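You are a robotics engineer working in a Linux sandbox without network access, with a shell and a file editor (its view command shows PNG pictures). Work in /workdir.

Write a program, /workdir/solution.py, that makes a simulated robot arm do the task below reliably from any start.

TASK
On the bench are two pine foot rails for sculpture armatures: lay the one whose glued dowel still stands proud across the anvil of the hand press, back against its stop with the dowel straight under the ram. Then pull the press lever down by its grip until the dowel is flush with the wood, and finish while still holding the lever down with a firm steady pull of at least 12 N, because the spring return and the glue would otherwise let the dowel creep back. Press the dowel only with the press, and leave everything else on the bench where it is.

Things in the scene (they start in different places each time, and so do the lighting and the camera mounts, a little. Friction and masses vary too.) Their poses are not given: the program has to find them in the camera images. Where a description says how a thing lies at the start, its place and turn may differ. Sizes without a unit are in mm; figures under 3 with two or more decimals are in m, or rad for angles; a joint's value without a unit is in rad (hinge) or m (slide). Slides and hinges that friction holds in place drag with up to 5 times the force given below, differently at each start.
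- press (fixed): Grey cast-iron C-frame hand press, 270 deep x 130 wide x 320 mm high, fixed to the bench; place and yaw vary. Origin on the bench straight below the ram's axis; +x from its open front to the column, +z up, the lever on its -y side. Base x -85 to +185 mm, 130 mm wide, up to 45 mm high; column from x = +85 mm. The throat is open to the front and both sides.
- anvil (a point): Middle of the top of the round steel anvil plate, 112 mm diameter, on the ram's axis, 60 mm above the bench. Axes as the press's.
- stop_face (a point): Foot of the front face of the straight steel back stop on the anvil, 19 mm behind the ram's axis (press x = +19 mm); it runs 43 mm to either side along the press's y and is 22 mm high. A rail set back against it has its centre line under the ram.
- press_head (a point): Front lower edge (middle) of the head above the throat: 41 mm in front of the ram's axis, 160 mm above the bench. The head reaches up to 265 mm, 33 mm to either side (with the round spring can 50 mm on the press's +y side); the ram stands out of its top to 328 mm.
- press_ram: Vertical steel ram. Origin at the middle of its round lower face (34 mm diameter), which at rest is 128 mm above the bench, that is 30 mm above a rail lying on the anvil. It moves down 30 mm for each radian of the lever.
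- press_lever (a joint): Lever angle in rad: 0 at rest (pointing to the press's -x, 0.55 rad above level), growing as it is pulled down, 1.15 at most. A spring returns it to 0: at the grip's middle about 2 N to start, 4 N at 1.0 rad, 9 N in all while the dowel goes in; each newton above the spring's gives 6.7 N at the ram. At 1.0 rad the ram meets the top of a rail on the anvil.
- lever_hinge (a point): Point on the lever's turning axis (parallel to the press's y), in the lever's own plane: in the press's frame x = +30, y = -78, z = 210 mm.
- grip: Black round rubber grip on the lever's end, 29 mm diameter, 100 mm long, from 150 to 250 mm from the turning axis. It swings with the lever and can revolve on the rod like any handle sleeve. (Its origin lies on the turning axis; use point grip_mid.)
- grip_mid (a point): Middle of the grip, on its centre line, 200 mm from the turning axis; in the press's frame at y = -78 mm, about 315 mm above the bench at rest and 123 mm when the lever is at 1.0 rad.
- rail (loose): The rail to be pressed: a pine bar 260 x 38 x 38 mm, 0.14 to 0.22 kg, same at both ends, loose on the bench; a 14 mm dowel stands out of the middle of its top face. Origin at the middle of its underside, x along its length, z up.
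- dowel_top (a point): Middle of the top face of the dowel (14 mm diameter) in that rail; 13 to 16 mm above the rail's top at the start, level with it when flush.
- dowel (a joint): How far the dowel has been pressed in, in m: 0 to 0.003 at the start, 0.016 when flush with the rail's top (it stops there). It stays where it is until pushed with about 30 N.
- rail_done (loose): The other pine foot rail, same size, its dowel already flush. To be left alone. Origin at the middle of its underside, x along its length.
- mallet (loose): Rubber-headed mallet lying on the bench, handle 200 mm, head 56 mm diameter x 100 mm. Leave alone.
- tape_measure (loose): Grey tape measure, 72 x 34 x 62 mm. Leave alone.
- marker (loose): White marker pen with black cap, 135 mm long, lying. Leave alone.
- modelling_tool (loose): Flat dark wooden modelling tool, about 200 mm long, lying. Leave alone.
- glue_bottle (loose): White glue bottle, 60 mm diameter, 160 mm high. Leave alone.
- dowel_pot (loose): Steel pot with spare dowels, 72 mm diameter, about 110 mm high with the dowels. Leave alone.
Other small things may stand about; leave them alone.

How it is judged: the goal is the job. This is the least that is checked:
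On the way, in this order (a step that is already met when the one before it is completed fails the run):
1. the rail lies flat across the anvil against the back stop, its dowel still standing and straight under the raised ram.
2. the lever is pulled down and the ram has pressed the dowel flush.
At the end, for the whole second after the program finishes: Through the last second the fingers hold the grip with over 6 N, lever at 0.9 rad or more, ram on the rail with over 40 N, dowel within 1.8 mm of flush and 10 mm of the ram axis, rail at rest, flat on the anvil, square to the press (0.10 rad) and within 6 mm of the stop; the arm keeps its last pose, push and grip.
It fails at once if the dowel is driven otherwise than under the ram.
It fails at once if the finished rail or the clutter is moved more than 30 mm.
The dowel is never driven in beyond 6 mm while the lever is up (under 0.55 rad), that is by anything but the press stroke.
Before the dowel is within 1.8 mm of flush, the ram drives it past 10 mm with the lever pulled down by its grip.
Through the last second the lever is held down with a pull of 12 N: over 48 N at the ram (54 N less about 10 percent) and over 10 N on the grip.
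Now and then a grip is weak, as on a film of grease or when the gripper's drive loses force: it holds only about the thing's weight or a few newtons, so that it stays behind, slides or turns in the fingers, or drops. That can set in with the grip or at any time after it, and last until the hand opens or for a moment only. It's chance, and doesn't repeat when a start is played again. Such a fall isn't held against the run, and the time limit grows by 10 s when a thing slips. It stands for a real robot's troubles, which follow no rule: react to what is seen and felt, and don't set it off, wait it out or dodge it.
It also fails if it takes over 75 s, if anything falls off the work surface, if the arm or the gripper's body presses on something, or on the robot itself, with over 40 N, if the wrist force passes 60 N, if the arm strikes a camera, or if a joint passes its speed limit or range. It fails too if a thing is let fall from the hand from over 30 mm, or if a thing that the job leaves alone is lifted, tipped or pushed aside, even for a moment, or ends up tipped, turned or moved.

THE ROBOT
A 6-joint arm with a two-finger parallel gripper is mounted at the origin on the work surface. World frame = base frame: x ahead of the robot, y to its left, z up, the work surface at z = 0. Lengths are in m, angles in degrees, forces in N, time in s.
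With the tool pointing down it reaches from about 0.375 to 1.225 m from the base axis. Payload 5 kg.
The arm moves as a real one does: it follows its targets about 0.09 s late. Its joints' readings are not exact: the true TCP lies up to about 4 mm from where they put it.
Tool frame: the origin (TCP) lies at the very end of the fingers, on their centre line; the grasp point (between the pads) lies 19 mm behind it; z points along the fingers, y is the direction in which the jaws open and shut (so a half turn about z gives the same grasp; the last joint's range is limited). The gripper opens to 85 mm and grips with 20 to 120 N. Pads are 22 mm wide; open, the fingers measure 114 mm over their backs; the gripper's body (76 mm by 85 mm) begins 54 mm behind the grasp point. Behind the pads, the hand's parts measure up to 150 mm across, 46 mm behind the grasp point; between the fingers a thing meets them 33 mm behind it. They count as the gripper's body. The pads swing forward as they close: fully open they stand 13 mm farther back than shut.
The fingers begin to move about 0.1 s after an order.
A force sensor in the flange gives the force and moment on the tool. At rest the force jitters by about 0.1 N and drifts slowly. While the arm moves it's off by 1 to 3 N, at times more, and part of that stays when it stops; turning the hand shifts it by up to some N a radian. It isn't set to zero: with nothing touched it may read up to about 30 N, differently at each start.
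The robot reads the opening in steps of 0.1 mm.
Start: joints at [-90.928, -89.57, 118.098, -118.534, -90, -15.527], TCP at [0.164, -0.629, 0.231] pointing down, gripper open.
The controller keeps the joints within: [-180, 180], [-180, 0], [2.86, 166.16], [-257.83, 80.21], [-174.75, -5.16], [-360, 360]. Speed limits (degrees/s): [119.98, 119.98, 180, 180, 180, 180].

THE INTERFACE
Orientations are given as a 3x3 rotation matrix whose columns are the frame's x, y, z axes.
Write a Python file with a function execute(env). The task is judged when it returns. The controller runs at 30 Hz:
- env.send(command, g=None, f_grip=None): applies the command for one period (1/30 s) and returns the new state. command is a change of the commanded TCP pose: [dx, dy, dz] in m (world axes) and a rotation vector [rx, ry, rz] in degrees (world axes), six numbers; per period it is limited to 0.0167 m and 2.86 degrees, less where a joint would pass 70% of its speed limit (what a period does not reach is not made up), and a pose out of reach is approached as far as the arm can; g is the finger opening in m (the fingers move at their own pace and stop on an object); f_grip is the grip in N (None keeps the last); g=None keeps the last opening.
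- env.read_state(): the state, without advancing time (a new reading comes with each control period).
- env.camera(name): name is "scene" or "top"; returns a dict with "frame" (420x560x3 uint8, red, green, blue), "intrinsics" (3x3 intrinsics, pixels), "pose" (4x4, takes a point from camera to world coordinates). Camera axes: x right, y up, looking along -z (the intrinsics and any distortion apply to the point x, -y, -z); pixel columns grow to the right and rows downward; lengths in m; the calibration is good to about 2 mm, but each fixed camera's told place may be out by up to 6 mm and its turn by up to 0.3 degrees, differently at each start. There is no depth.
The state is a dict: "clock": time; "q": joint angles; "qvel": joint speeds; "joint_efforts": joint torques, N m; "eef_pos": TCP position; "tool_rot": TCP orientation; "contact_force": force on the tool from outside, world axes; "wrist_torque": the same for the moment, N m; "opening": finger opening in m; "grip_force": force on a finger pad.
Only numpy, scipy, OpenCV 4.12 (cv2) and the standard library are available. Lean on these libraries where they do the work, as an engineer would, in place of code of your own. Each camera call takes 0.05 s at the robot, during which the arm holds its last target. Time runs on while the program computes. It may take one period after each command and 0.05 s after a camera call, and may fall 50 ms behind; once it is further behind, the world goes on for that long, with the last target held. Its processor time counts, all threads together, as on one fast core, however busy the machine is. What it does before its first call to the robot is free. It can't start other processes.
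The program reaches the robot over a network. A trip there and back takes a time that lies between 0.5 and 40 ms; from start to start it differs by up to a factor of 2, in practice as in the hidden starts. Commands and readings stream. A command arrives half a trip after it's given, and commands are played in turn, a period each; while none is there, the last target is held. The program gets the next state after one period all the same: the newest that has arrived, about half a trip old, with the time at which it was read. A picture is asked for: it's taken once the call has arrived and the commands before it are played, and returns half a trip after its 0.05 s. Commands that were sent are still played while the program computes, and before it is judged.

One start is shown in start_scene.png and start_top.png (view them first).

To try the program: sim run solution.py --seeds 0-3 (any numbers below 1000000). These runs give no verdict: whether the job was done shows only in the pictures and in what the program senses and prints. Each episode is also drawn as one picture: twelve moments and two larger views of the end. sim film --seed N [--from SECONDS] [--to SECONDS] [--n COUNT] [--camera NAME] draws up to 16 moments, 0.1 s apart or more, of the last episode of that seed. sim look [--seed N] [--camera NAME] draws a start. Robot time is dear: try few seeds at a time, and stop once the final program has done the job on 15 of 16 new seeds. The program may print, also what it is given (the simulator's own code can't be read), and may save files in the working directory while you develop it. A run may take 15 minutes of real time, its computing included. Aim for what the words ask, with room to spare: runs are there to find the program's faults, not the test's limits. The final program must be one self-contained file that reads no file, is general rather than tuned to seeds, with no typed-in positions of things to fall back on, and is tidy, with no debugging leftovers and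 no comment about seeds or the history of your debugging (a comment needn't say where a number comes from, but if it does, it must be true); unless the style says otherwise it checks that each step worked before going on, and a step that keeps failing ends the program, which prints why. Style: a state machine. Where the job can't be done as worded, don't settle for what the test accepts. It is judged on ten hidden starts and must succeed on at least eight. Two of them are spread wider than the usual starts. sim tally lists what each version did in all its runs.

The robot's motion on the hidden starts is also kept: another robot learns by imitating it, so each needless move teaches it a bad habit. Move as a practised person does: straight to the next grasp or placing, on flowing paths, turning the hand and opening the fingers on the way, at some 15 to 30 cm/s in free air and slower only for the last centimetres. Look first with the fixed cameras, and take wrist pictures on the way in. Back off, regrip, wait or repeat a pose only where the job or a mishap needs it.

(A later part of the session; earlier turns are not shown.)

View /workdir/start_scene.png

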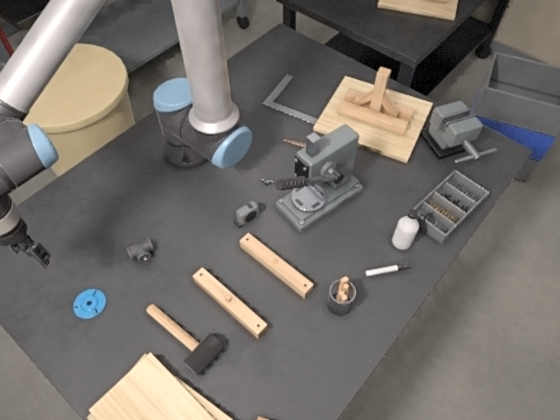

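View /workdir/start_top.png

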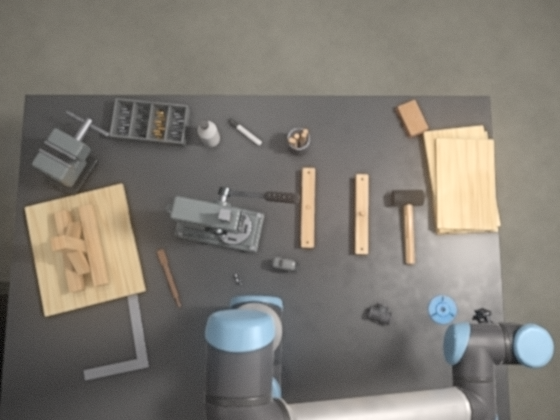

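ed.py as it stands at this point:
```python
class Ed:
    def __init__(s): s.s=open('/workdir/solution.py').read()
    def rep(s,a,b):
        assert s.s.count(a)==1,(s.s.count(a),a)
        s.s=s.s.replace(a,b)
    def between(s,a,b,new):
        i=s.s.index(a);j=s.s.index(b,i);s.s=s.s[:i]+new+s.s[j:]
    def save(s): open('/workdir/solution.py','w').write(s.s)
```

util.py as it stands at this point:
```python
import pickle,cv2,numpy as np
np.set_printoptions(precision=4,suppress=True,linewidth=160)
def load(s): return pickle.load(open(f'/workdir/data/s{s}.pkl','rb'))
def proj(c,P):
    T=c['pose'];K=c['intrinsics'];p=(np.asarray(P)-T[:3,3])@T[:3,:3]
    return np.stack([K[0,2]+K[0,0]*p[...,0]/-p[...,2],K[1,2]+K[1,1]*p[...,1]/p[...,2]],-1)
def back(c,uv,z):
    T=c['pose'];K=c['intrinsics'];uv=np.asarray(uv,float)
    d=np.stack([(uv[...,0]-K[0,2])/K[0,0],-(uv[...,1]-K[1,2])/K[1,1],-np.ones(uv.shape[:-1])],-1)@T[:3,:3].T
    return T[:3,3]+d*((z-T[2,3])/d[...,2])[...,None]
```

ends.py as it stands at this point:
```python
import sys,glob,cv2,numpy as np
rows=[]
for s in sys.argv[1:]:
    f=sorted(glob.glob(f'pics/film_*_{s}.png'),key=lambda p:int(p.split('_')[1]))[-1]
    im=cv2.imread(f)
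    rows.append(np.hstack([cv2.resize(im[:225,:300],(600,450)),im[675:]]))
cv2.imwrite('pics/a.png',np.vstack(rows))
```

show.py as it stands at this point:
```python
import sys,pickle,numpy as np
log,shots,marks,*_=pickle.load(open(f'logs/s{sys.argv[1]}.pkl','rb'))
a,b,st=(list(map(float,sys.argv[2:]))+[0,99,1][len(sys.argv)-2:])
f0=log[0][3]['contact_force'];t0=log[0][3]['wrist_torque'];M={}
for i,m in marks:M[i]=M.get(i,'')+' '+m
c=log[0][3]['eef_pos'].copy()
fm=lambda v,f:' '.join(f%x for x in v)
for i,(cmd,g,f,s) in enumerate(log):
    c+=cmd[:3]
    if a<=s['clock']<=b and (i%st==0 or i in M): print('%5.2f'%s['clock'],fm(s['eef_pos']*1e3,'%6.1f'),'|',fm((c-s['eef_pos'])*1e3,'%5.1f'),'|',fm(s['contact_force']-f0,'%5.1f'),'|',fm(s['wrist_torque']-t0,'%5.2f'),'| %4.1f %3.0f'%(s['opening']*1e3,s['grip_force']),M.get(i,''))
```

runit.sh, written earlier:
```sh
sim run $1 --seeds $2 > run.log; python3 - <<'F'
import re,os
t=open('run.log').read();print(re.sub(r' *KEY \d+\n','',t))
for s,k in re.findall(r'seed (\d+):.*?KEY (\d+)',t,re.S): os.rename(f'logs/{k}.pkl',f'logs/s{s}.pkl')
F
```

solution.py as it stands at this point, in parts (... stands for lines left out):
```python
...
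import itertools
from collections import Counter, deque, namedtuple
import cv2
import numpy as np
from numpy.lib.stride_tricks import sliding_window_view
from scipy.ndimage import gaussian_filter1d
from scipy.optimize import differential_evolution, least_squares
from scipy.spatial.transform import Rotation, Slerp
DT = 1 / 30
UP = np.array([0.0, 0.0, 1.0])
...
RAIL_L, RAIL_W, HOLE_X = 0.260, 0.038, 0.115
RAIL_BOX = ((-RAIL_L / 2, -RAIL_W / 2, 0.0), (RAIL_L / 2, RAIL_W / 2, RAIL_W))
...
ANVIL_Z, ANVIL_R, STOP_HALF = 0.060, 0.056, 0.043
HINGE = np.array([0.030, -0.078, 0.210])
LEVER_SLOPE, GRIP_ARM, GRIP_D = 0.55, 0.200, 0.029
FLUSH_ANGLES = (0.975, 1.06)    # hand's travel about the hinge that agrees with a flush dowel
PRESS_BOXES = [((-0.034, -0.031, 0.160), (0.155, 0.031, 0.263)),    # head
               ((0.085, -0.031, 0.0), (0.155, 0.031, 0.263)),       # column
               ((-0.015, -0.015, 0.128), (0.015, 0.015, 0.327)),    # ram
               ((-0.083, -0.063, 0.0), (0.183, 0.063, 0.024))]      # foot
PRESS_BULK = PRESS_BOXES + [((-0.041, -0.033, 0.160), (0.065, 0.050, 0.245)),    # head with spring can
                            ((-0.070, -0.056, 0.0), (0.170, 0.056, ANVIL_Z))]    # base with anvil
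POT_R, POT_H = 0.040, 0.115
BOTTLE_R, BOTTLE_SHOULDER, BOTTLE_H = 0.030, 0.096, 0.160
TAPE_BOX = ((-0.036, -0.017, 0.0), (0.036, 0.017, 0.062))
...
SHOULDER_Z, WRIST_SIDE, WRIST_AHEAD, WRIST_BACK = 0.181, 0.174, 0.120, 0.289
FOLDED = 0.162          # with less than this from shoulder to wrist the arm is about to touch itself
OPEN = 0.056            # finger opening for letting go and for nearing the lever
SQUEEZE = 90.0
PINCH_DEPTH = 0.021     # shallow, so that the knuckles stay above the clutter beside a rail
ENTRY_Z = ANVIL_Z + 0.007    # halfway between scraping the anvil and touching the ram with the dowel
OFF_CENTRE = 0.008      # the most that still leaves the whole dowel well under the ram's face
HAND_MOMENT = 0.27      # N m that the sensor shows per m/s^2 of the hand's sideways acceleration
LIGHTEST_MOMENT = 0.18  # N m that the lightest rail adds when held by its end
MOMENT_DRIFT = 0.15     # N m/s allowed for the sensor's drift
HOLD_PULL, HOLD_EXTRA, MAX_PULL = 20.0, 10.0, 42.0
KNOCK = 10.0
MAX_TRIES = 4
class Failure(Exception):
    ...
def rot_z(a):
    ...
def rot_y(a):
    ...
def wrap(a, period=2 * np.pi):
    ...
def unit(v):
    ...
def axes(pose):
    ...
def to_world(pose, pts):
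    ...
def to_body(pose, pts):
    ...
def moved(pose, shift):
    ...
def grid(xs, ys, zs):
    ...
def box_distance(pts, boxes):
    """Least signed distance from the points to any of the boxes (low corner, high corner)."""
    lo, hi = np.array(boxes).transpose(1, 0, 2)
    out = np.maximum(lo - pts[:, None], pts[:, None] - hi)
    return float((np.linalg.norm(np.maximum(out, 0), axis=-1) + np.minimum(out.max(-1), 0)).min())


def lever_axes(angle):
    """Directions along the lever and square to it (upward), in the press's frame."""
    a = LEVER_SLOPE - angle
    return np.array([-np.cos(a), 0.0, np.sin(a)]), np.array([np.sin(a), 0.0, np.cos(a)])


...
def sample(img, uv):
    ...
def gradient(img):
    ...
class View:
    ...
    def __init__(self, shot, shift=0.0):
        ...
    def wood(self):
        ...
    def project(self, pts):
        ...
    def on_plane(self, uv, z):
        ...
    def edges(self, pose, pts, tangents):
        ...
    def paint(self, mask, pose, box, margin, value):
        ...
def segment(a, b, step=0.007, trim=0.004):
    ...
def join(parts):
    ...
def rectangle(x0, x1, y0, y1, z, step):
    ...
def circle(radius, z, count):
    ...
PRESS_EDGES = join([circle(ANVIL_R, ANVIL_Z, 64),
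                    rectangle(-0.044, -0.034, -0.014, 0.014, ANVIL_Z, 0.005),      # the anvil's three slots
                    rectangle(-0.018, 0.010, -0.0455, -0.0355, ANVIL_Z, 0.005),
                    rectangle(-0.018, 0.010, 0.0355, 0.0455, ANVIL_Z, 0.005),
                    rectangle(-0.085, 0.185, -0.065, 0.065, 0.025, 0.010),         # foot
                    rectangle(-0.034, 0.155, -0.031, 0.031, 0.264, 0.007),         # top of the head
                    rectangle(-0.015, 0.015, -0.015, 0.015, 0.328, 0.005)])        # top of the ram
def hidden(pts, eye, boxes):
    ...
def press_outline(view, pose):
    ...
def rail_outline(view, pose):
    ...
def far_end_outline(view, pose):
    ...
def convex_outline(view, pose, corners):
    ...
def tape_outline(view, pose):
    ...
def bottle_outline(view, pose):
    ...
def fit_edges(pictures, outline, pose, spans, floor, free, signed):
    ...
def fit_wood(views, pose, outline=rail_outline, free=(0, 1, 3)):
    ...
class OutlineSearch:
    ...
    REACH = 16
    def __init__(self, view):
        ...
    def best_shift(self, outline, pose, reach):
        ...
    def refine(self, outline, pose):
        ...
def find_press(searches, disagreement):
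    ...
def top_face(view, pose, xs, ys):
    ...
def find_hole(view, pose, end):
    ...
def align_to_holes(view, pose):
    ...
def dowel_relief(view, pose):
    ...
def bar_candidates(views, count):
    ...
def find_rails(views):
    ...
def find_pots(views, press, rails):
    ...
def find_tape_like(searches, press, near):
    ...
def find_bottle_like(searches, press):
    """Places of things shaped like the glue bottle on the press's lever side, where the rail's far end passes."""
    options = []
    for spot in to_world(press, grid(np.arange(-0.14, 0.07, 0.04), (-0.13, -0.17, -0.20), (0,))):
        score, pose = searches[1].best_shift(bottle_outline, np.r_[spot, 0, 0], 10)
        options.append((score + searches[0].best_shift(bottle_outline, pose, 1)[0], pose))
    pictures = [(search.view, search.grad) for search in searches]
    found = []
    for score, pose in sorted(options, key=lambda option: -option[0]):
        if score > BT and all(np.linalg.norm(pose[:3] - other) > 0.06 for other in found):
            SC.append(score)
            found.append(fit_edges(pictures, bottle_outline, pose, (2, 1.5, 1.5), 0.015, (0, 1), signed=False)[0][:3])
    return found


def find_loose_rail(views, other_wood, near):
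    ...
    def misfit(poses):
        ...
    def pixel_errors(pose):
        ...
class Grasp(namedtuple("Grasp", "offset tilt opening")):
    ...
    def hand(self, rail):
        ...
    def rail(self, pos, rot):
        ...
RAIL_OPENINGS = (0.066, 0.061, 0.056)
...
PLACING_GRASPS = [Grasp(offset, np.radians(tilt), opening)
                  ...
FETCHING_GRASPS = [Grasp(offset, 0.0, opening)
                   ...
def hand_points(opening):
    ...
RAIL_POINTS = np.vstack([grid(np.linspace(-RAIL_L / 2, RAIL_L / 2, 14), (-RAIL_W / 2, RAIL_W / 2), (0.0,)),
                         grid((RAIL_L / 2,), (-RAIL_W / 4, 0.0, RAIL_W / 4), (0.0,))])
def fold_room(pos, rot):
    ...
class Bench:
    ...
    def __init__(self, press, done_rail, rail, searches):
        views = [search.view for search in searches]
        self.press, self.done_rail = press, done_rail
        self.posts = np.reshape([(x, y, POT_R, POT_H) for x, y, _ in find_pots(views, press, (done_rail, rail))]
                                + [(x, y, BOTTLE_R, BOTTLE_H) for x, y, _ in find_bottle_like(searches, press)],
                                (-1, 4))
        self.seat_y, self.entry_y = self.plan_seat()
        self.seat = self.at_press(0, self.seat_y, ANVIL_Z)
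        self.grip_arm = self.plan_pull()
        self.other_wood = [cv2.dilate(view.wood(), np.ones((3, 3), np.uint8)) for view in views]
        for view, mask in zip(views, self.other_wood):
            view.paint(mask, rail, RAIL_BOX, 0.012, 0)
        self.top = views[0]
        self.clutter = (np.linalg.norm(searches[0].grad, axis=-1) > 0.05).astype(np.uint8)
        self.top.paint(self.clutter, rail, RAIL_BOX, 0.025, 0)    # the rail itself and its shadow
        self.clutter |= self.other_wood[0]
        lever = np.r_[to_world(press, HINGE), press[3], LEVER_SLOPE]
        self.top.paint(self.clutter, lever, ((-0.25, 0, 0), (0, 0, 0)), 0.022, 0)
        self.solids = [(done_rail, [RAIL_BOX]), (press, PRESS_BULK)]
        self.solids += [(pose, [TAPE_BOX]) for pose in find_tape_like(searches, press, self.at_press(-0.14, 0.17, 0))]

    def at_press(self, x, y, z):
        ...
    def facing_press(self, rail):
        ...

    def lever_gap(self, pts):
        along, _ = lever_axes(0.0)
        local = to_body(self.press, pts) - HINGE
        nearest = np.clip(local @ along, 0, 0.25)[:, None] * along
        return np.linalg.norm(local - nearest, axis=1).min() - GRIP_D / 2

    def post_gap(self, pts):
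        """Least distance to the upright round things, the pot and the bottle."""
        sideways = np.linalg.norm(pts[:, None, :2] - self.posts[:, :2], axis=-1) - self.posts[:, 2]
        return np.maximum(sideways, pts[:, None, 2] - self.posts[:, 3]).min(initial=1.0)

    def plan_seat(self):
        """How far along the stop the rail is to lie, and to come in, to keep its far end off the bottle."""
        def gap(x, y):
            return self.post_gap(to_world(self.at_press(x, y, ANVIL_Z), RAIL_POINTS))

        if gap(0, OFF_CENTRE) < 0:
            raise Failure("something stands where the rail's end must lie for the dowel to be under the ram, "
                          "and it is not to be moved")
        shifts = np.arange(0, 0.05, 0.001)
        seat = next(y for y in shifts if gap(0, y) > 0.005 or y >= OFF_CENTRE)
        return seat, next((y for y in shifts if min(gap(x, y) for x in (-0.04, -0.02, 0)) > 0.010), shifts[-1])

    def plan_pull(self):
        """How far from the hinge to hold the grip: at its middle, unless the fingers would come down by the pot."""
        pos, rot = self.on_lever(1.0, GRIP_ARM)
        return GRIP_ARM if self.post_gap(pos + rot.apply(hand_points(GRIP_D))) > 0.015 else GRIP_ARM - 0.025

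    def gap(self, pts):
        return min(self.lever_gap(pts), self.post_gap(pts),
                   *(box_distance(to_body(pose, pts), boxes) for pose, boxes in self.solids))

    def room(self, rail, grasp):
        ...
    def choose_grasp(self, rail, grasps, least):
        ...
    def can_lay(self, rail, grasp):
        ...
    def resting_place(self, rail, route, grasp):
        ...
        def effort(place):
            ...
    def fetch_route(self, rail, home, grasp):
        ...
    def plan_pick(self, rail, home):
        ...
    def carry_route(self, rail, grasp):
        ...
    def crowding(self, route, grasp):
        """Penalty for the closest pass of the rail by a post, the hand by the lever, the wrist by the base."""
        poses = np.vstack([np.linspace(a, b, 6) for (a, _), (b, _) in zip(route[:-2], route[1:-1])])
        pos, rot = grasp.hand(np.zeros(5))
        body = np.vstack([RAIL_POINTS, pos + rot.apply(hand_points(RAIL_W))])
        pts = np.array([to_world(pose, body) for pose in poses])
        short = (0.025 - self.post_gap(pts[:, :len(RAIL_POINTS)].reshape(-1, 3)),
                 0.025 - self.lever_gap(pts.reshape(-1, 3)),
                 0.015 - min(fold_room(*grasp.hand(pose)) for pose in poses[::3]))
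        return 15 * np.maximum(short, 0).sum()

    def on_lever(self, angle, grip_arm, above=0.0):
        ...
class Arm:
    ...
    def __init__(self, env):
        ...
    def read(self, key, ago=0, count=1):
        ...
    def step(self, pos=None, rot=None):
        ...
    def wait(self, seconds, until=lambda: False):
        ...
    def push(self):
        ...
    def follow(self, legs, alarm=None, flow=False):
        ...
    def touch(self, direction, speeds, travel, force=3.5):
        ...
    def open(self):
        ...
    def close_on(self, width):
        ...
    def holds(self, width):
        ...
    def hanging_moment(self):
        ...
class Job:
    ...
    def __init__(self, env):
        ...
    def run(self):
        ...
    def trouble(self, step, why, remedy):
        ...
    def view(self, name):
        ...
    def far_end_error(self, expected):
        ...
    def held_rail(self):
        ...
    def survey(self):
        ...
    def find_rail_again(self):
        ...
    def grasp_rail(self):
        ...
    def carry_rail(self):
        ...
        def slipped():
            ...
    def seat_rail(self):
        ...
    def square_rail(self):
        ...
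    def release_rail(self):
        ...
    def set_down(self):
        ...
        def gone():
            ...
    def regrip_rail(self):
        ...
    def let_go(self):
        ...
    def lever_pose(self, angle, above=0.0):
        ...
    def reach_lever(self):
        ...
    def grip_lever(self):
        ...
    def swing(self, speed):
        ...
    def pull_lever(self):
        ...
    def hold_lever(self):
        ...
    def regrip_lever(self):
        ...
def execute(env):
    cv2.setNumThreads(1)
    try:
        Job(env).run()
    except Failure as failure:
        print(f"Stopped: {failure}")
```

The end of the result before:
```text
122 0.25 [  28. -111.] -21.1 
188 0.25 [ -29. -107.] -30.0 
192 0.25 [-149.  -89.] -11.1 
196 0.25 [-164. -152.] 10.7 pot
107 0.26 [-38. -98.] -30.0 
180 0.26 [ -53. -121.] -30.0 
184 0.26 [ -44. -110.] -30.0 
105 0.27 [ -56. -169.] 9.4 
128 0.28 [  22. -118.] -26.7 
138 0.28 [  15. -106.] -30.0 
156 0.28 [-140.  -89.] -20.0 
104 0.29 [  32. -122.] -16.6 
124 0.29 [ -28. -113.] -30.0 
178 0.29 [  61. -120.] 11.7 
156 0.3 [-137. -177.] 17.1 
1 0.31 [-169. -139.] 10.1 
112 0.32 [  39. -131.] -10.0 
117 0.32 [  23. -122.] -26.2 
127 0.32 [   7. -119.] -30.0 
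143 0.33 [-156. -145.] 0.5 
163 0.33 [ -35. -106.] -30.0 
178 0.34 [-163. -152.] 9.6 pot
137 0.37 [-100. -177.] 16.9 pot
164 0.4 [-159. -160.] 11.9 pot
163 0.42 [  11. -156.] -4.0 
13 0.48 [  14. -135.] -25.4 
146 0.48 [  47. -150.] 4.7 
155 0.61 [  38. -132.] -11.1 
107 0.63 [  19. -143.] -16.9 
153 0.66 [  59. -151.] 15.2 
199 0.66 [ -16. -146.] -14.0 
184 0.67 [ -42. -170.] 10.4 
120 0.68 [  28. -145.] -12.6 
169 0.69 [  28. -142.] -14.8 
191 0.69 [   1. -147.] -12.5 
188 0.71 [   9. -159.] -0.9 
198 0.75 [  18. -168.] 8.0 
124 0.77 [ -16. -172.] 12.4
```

```bash
cd /workdir && python3 - <<'E'
from ed import Ed
e=Ed()
e.rep("score > BT and","score > 0.39 and")
e.rep("            SC.append(score)\n","")
e.between("    def post_gap(self, pts):","    def plan_seat","")
e.rep('''def lever_axes(angle):''','''def post_gap(pts, posts):
    """Least distance from the points to upright round things, each (x, y, radius, height)."""
    posts = np.reshape(posts, (-1, 4))
    sideways = np.linalg.norm(pts[:, None, :2] - posts[:, :2], axis=-1) - posts[:, 2]
    return np.maximum(sideways, pts[:, None, 2] - posts[:, 3]).min(initial=1.0)


def lever_axes(angle):''')
e.between("        self.posts = np.reshape(","        self.seat = self","""        bottles = [(x, y, BOTTLE_R, BOTTLE_H) for x, y, _ in find_bottle_like(searches, press)]
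        self.posts = bottles + [(x, y, POT_R, POT_H) for x, y, _ in find_pots(views, press, (done_rail, rail))]
        self.seat_y, self.entry_y = self.plan_seat(bottles)
""")
e.rep("def plan_seat(self):","def plan_seat(self, bottles):")
e.rep("self.post_gap(to_world(self.at_press(x, y, ANVIL_Z), RAIL_POINTS))","post_gap(to_world(self.at_press(x, y, ANVIL_Z), RAIL_POINTS), bottles)")
e.rep('''            raise Failure("something stands where the rail's end must lie for the dowel to be under the ram, "
                          "and it is not to be moved")''','''            raise Failure("the glue bottle, which is not to be moved, stands where the rail's end must lie")''')
e.rep('''        return GRIP_ARM if self.post_gap(pos + rot.apply(hand_points(GRIP_D))) > 0.015 else GRIP_ARM - 0.025''','''        roomy = post_gap(pos + rot.apply(hand_points(GRIP_D)), self.posts) > 0.015
        return GRIP_ARM if roomy else GRIP_ARM - 0.025''')
e.rep("self.post_gap(pts),","post_gap(pts, self.posts),")
e.rep("self.post_gap(pts[:, :len(RAIL_POINTS)].reshape(-1, 3)),","post_gap(pts[:, :len(RAIL_POINTS)].reshape(-1, 3), self.posts),")
e.rep("y >= OFF_CENTRE)","y > OFF_CENTRE - 1e-6)")
e.save()
E
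awk 'length>120' solution.py
cat > t15.py <<'E'
from util import *
import solution as S,v18 as O,sys,time
exec(open('t4.py').read().split('for s in')[0].split('cv2.setNumThreads(1)')[1])
cv2.setNumThreads(1);ts=[]
for s in list(range(16))+list(range(100,200)):
    j=S.Job(Env(load(s)));t=time.process_time()
    try: j.survey();b=j.bench;g,r=b.plan_pick(j.rail,j.home)
    except S.Failure as f: print(s,f);continue
    ts.append(time.process_time()-t)
    o=O.Job(Env(load(s)));o.survey();g0,r0=o.bench.plan_pick(o.rail,o.home)
    route=[j.rail]+[q for q,_ in r]
    pts=np.vstack([S.to_world(q,S.RAIL_POINTS) for u,v in zip(route[:-1],route[1:]) for q in np.linspace(u,v,15)])
    pos,rot=b.on_lever(1.0,b.grip_arm)
    if b.entry_y or b.grip_arm<.2 or g!=g0 or len(r)!=len(r0) or max(abs(p[0]-q[0]).max() for p,q in zip(r,r0))>1e-6:
        print(s,'seat',b.seat_y,b.entry_y,'arm',round(b.grip_arm,3),round(S.post_gap(pos+rot.apply(S.hand_points(.029)),b.posts)*1e3),g==g0,'gap %.0f'%(S.post_gap(pts,b.posts)*1e3),[tuple((S.to_body(b.press,p[:3])*1e3).round().astype(int).tolist()) for p in route[1:]])
print(np.mean(ts),max(ts))
E
python3 t15.py
```

```text
2 seat 0.0 0.0 arm 0.2 35 True gap 34 [(-300, -91, 85), (-205, 15, 85), (-110, 0, 85), (-40, 0, 67), (-14, 0, 67)]
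13 the glue bottle, which is not to be moved, stands where the rail's end must lie
107 the glue bottle, which is not to be moved, stands where the rail's end must lie
120 the glue bottle, which is not to be moved, stands where the rail's end must lie
143 seat 0.0 0.0 arm 0.175 28 True gap 27 [(-348, 62, 85), (-229, 61, 85), (-110, 50, 85), (-40, 25, 67), (-14, 0, 67)]
146 seat 0.001 0.009000000000000001 arm 0.2 47 True gap 21 [(-559, 0, 85), (-335, 0, 85), (-110, 9, 85), (-40, 9, 67), (-14, 9, 67)]
155 the glue bottle, which is not to be moved, stands where the rail's end must lie
163 seat 0.008 0.014 arm 0.2 73 True gap 10 [(-444, 64, 85), (-277, 132, 85), (-110, 39, 85), (-40, 27, 67), (-14, 14, 67)]
164 seat 0.0 0.0 arm 0.175 4 True gap 25 [(-406, 64, 85), (-258, 62, 85), (-110, 25, 85), (-40, 12, 67), (-14, 0, 67)]
169 the glue bottle, which is not to be moved, stands where the rail's end must lie
178 seat 0.0 0.0 arm 0.175 18 True gap 29 [(-410, 161, 85), (-260, 80, 85), (-110, 50, 85), (-40, 25, 67), (-14, 0, 67)]
184 seat 0.0 0.0 arm 0.2 82 True gap 11 [(-494, 165, 85), (-302, 113, 85), (-110, 50, 85), (-40, 25, 67), (-14, 0, 67)]
188 seat 0.006 0.011 arm 0.2 54 True gap 10 [(-444, 30, 85), (-277, 45, 85), (-110, 36, 85), (-40, 24, 67), (-14, 11, 67)]
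191 the glue bottle, which is not to be moved, stands where the rail's end must lie
198 seat 0.0 0.002 arm 0.2 74 True gap 166 [(-220, 142, 75), (-249, 136, 75), (-249, 136, 4)]
199 the glue bottle, which is not to be moved, stands where the rail's end must lie
0.37343103146788975 0.5111854550000032
```

```bash
cd /workdir && cat solution.py logwrap.py > dev.py; bash runit.sh dev.py 163,178,188 | grep -v drawn; sim tally | tail -2; python3 ends.py 163 178 188
```

View /workdir/pics/a.png

```text
seed 163: ran (18.1 s, 0.45 s of it while the program computed)
  peaks (forces smoothed over 0.04 s; joint_speed as a share of its limit): {'wrist_N': 20.17, 'joint_speed': 0.46}
  printed:
    far end [ 1.  -2.1]
    far end [ 0.3 -1.6]
    Dowel flush: lever held at 1.00 rad with 19 N
    survey 0.0, grasp_rail 0.0, carry_rail 4.1, seat_rail 7.4, square_rail 8.6, release_rail 9.3, reach_lever 9.5, grip_lever 12.5, pull_lever 13.4, hold_lever 15.7
    grasp [0.1   0.14  0.066] route z [0.085] shift [-1.7  1.2  0.3] drag 10.1
seed 178: ran (18.29 s, 0.57 s of it while the program computed)
  peaks (forces smoothed over 0.04 s; joint_speed as a share of its limit): {'wrist_N': 20.9, 'joint_speed': 0.46}
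  printed:
    far end [-2.3 -1. ]
    far end [-2.5 -2.1]
    Dowel flush: lever held at 1.00 rad with 19 N
    survey 0.0, grasp_rail 0.0, carry_rail 4.0, seat_rail 7.5, square_rail 9.1, release_rail 9.1, reach_lever 9.4, grip_lever 12.4, pull_lever 13.3, hold_lever 15.6
    grasp [0.1   0.14  0.066] route z [0.085] shift [ 3.7 -6.2  0.3] drag 9.8
seed 188: ran (22.75 s, 0.44 s of it while the program computed)
  peaks (forces smoothed over 0.04 s; joint_speed as a share of its limit): {'wrist_N': 22.38, 'joint_speed': 0.45}
  printed:
    far end [-1.8  2.8]
    far end [-4.4 -1.2]
    seating the rail: it is not seen to lie right; trying again
    far end [-4.5 -1.2]
    far end [-0.3  1.3]
    far end [-0.5 -3.1]
    Dowel flush: lever held at 1.00 rad with 19 N
    survey 0.0, grasp_rail 0.0, carry_rail 4.2, seat_rail 7.4, square_rail 9.1, release_rail 9.6, regrip_rail 9.8, grasp_rail 9.9, carry_rail 10.9, seat_rail 11.7, square_rail 13.5, release_rail 14.1, reach_lever 14.3, grip_lever 17.3, pull_lever 18.1, hold_lever 20.4
    grasp [0.1   0.14  0.066] route z [0.067] shift [ 7.8 -4.2  0.3] drag 9.0
3 run

version 20, dev.py: 3 runs, on seeds 163,178,188; peak wrist force 22 N, highest fall 0 mm, largest shift of a thing to be left alone 0 mm
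The program as it stands hasn't run.
```

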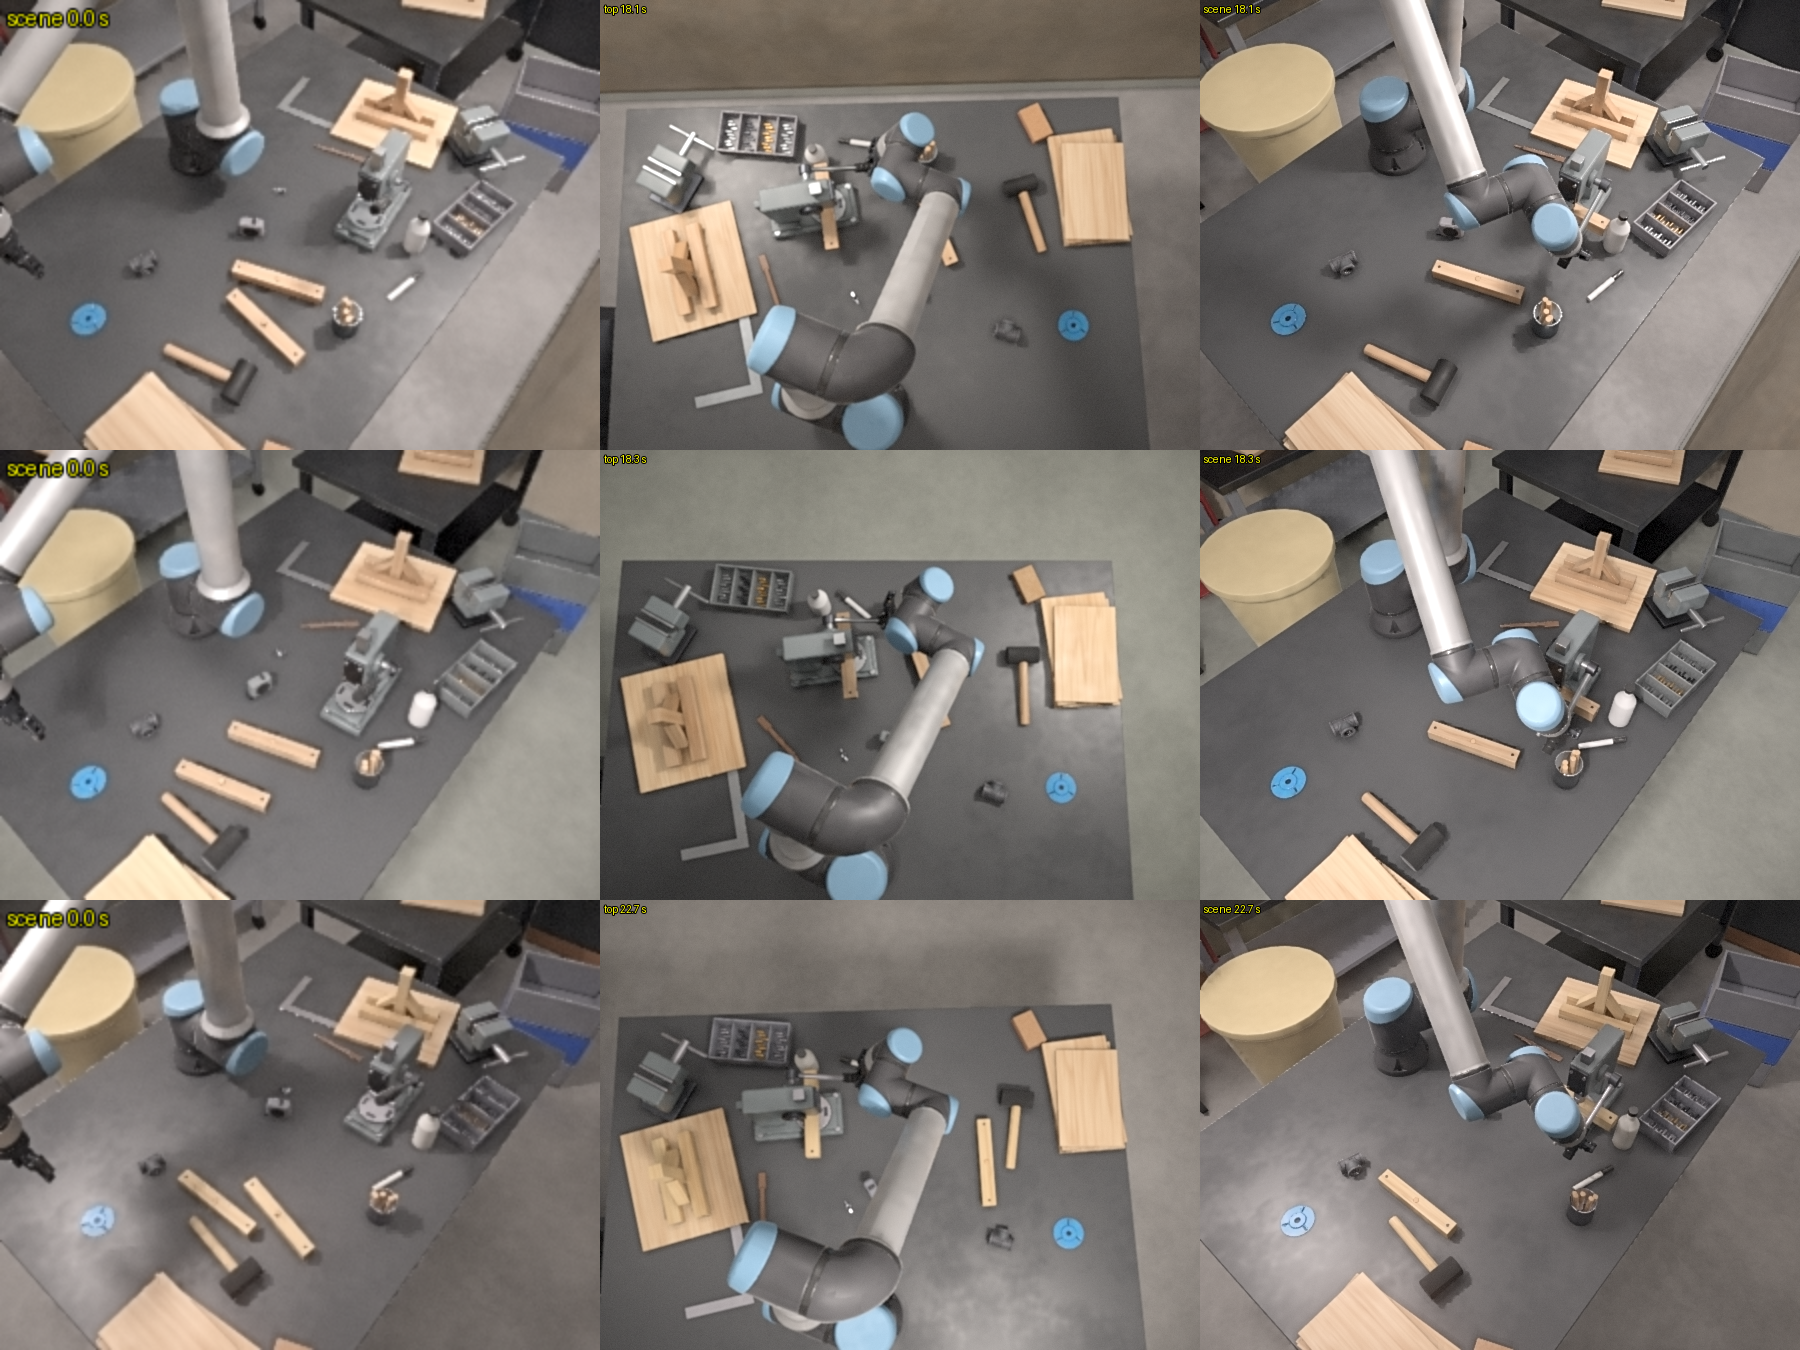

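```bash
cd /workdir && python3 show.py 188 8.7 9.9; echo; python3 show.py 163 8.5 9.4 2; python3 show.py 188 13.4 14.2 2
```

```text
 8.70  487.3  154.5   83.4 |   0.1  -0.1  -1.7 |  -3.8  -1.8  -0.9 | -1.14  0.53 -0.83 | 36.2  90 
 8.73  487.4  154.3   82.9 |   0.1   0.0  -1.9 |  -3.4  -0.9  -0.7 | -0.88  0.38 -0.66 | 36.2  90 
 8.77  487.4  154.3   82.3 |   0.0   0.1  -1.9 |  -3.1  -0.6  -1.1 | -0.77  0.39 -0.60 | 36.2  90 
 8.80  487.4  154.2   81.6 |   0.1   0.1  -1.8 |  -3.3   0.0  -0.4 | -0.72  0.38 -0.57 | 36.2  90 
 8.83  487.5  154.2   81.0 |   0.0   0.1  -1.7 |  -3.4  -0.1  -0.5 | -0.71  0.40 -0.57 | 36.2  90 
 8.87  487.4  154.2   80.3 |   0.1   0.2  -1.5 |  -3.1   0.4  -0.9 | -0.70  0.40 -0.56 | 36.2  90 
 8.90  487.4  154.2   79.8 |   0.1   0.1  -1.4 |  -3.2   0.2  -1.1 | -0.71  0.40 -0.57 | 36.2  90 
 8.93  487.4  154.2   79.3 |   0.1   0.1  -1.4 |  -3.2   0.4  -1.3 | -0.72  0.39 -0.58 | 36.2  90 
 8.97  487.4  154.2   78.8 |   0.1   0.1  -1.3 |  -2.9  -0.4  -1.1 | -0.73  0.39 -0.57 | 36.2  90 
 9.00  487.4  154.2   78.3 |   0.1   0.1  -1.3 |  -3.7  -0.8  -0.4 | -0.76  0.44 -0.60 | 36.2  90 
 9.03  487.4  154.2   77.9 |   0.1   0.2  -1.3 |  -5.2  -0.4   4.4 | -0.78  0.47 -0.58 | 36.2  91 
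 9.07  487.6  154.2   77.5 |  -0.1   0.1   0.6 |  -5.5  -0.3   7.7 | -0.72  0.36 -0.56 | 36.2  91 
 9.17  487.8  154.2   78.0 |  -0.3   0.2   0.1 |  -1.7  -0.0   0.1 | -0.71 -0.02 -0.56 | 36.2  90  square_rail
 9.20  487.7  154.2   78.1 |  -0.2   0.1  -0.0 |  -2.3  -0.0  -0.6 | -0.72  0.06 -0.60 | 36.2  90 
 9.23  487.7  154.2   78.2 |  -0.1   0.2  -0.1 |  -1.9  -0.2  -0.6 | -0.73  0.06 -0.59 | 36.2  90 
 9.27  487.6  154.2   78.1 |   0.0   0.3  -0.0 |  -2.1  -0.4  -0.9 | -0.74  0.05 -0.61 | 36.2  90 
 9.30  487.6  154.3   78.1 |   0.2   0.4  -0.0 |  -2.8  -0.4  -0.3 | -0.76  0.24 -0.59 | 36.2  90 
 9.33  487.6  154.4   78.1 |   0.5   0.6  -0.0 |  -3.8  -0.6  -0.3 | -0.75  0.46 -0.58 | 36.2  90 
 9.37  487.7  154.5   78.1 |   0.8   0.9  -0.0 |  -3.5  -0.5   0.3 | -0.75  0.47 -0.57 | 36.2  90 
 9.40  487.9  154.7   78.1 |   1.2   1.3   0.0 |  -3.7  -0.5  -0.1 | -0.70  0.44 -0.54 | 36.2  90 
 9.43  488.2  155.0   78.1 |   1.5   1.6   0.0 |  -3.5  -0.2   0.0 | -0.66  0.44 -0.49 | 36.2  90 
 9.47  488.6  155.4   78.0 |   1.8   1.8   0.1 |  -4.3  -3.0   0.4 | -1.39  0.56 -0.60 | 36.2  90 
 9.50  489.1  155.8   78.0 |   1.9   2.1   0.1 |  -4.4  -5.5   0.3 | -2.08  0.69 -0.86 | 36.2  90 
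 9.53  489.7  156.3   78.0 |   2.0   2.3   0.1 |  -5.0  -8.0   1.6 | -2.85  0.83 -1.15 | 36.2  90 
 9.57  490.3  156.8   78.1 |   1.9   2.4   0.0 |  -5.9 -11.0   2.0 | -3.66  0.99 -1.46 | 36.2  90 
 9.60  490.9  157.3   78.0 |  -0.9  -1.4   0.2 |  -6.5 -13.7   2.6 | -4.51  1.14 -1.75 | 36.2  90 
 9.63  491.3  157.3   78.1 |  -1.2  -1.5   0.2 |  -3.2  -7.9  -1.6 | -3.11  0.44 -1.31 | 36.2  90  release_rail
 9.67  491.1  156.8   78.2 |  -1.1  -1.0   0.0 |  -2.1   1.1  -0.5 | -0.22  0.10 -0.19 | 36.2  91 
 9.70  490.7  156.5   78.2 |  -0.6  -0.7   0.0 |  -2.8   1.8  -1.0 | -0.00  0.28 -0.04 | 36.2  90 
 9.73  490.4  156.1   78.2 |  -0.3  -0.3   0.0 |  -3.0   1.3  -0.8 | -0.14  0.37 -0.16 | 37.7  23 
 9.77  490.1  156.0   78.2 |  -0.1  -0.2   0.1 |  -2.9   1.9   0.4 | -0.01  0.32 -0.08 | 42.2   0 
 9.80  490.1  155.9   78.2 |  -0.0  -0.1   0.0 |  -2.8   2.0   0.3 |  0.01  0.31 -0.09 | 47.0   0 
 9.90  490.1  155.8   78.2 |  -0.0  -0.0   0.0 |  -2.8   2.3   0.2 | -0.00  0.30 -0.08 | 56.0   0  regrip_rail

 8.54  490.4  124.5   78.4 |   0.0   0.1  -1.4 |  -4.2  -1.7   0.5 | -0.60  0.24 -0.01 | 36.2  90 
 8.61  490.6  124.5   77.6 |  -0.1   0.1   0.6 |  -6.3  -1.4   7.3 | -0.42  0.24  0.05 | 36.2  91 
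 8.71  490.8  124.5   78.1 |  -0.3   0.1   0.1 |  -3.3  -0.8  -0.1 | -0.36  0.02  0.08 | 36.2  90  square_rail
 8.74  490.7  124.5   78.2 |  -0.2   0.1   0.0 |  -3.2  -1.1  -0.5 | -0.49  0.03  0.02 | 36.2  90 
 8.81  490.6  124.5   78.2 |   0.1   0.1  -0.0 |  -3.1  -1.4  -0.4 | -0.55  0.00 -0.00 | 36.2  90 
 8.88  490.6  124.5   78.2 |   0.7   0.1  -0.0 |  -4.7  -1.9   0.3 | -0.67  0.34 -0.03 | 36.2  90 
 8.94  491.0  124.5   78.2 |   1.4   0.1   0.0 |  -4.8  -2.1   0.3 | -0.77  0.35 -0.05 | 36.2  90 
 9.01  491.9  124.4   78.1 |   1.9   0.1   0.1 |  -4.8  -2.6   0.1 | -0.84  0.35 -0.10 | 36.2  90 
 9.07  493.1  124.4   78.1 |   1.8   0.1   0.1 |  -4.8  -2.6  -0.0 | -0.87  0.33 -0.08 | 36.2  90 
 9.14  494.3  124.4   78.2 |   1.2   0.1  -0.0 |  -4.4  -2.5  -0.5 | -0.83  0.32 -0.06 | 36.2  90 
 9.21  495.2  124.4   78.2 |   0.6   0.1   0.0 |  -4.7  -1.9   0.2 | -0.81  0.30 -0.04 | 36.2  90 
 9.28  495.7  124.4   78.2 |   0.2   0.1   0.0 |  -4.8  -2.0   0.1 | -0.82  0.29 -0.06 | 36.2  90 
 9.34  495.8  124.4   78.2 |   0.0   0.2   0.0 |  -4.7  -2.1  -0.0 | -0.85  0.31 -0.06 | 36.2  90  release_rail
13.40  487.6  156.4   77.4 |   0.1   0.1  -1.3 |  -4.6   0.2   2.6 | -0.56  0.55 -0.29 | 36.3  91 
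13.47  487.9  156.3   76.7 |  -0.2   0.1   0.5 |  -5.7   0.2   8.9 | -0.48  0.27 -0.26 | 36.3  91 
13.57  488.2  156.3   77.2 |  -0.5   0.1   0.0 |  -2.0   0.6   1.8 | -0.40 -0.08 -0.24 | 36.3  91  square_rail
13.60  488.1  156.3   77.3 |  -0.3   0.1  -0.1 |  -2.4   0.5   0.9 | -0.45  0.05 -0.26 | 36.3  91 
13.67  487.9  156.3   77.4 |  -0.0   0.2  -0.1 |  -2.4   0.4   0.7 | -0.50  0.03 -0.27 | 36.3  91 
13.73  487.9  156.4   77.3 |   0.5   0.4  -0.1 |  -4.3  -0.2   2.4 | -0.65  0.51 -0.31 | 36.3  91 
13.80  488.3  156.6   77.3 |   1.1   0.9  -0.1 |  -4.5  -1.4   2.7 | -1.02  0.57 -0.45 | 36.3  91 
13.87  489.1  157.0   77.3 |   1.6   1.2  -0.1 |  -5.4  -3.6   2.3 | -1.65  0.71 -0.70 | 36.3  91 
13.93  490.1  157.5   77.3 |   1.6   1.4  -0.1 |  -6.1  -6.4   3.0 | -2.50  0.87 -1.00 | 36.3  91 
14.00  491.2  158.0   77.3 |   1.1   1.2  -0.1 |  -6.3  -9.5   3.5 | -3.33  1.01 -1.33 | 36.3  91 
14.07  492.1  158.4   77.3 |  -0.6  -1.1   0.2 |  -6.9 -11.3   3.9 | -3.93  1.14 -1.53 | 36.3  91 
14.10  492.3  158.3   77.3 |  -0.8  -1.0   0.1 |  -4.0  -6.9   1.7 | -2.72  0.38 -1.15 | 36.3  91  release_rail
14.13  492.2  157.9   77.5 |  -0.7  -0.6  -0.0 |  -2.4  -0.5  -0.4 | -0.75  0.09 -0.38 | 36.3  90 
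14.20  491.6  157.5   77.4 |  -0.2  -0.2   0.1 |  -3.3   2.3  -0.9 |  0.03  0.42 -0.05 | 37.7  20
```

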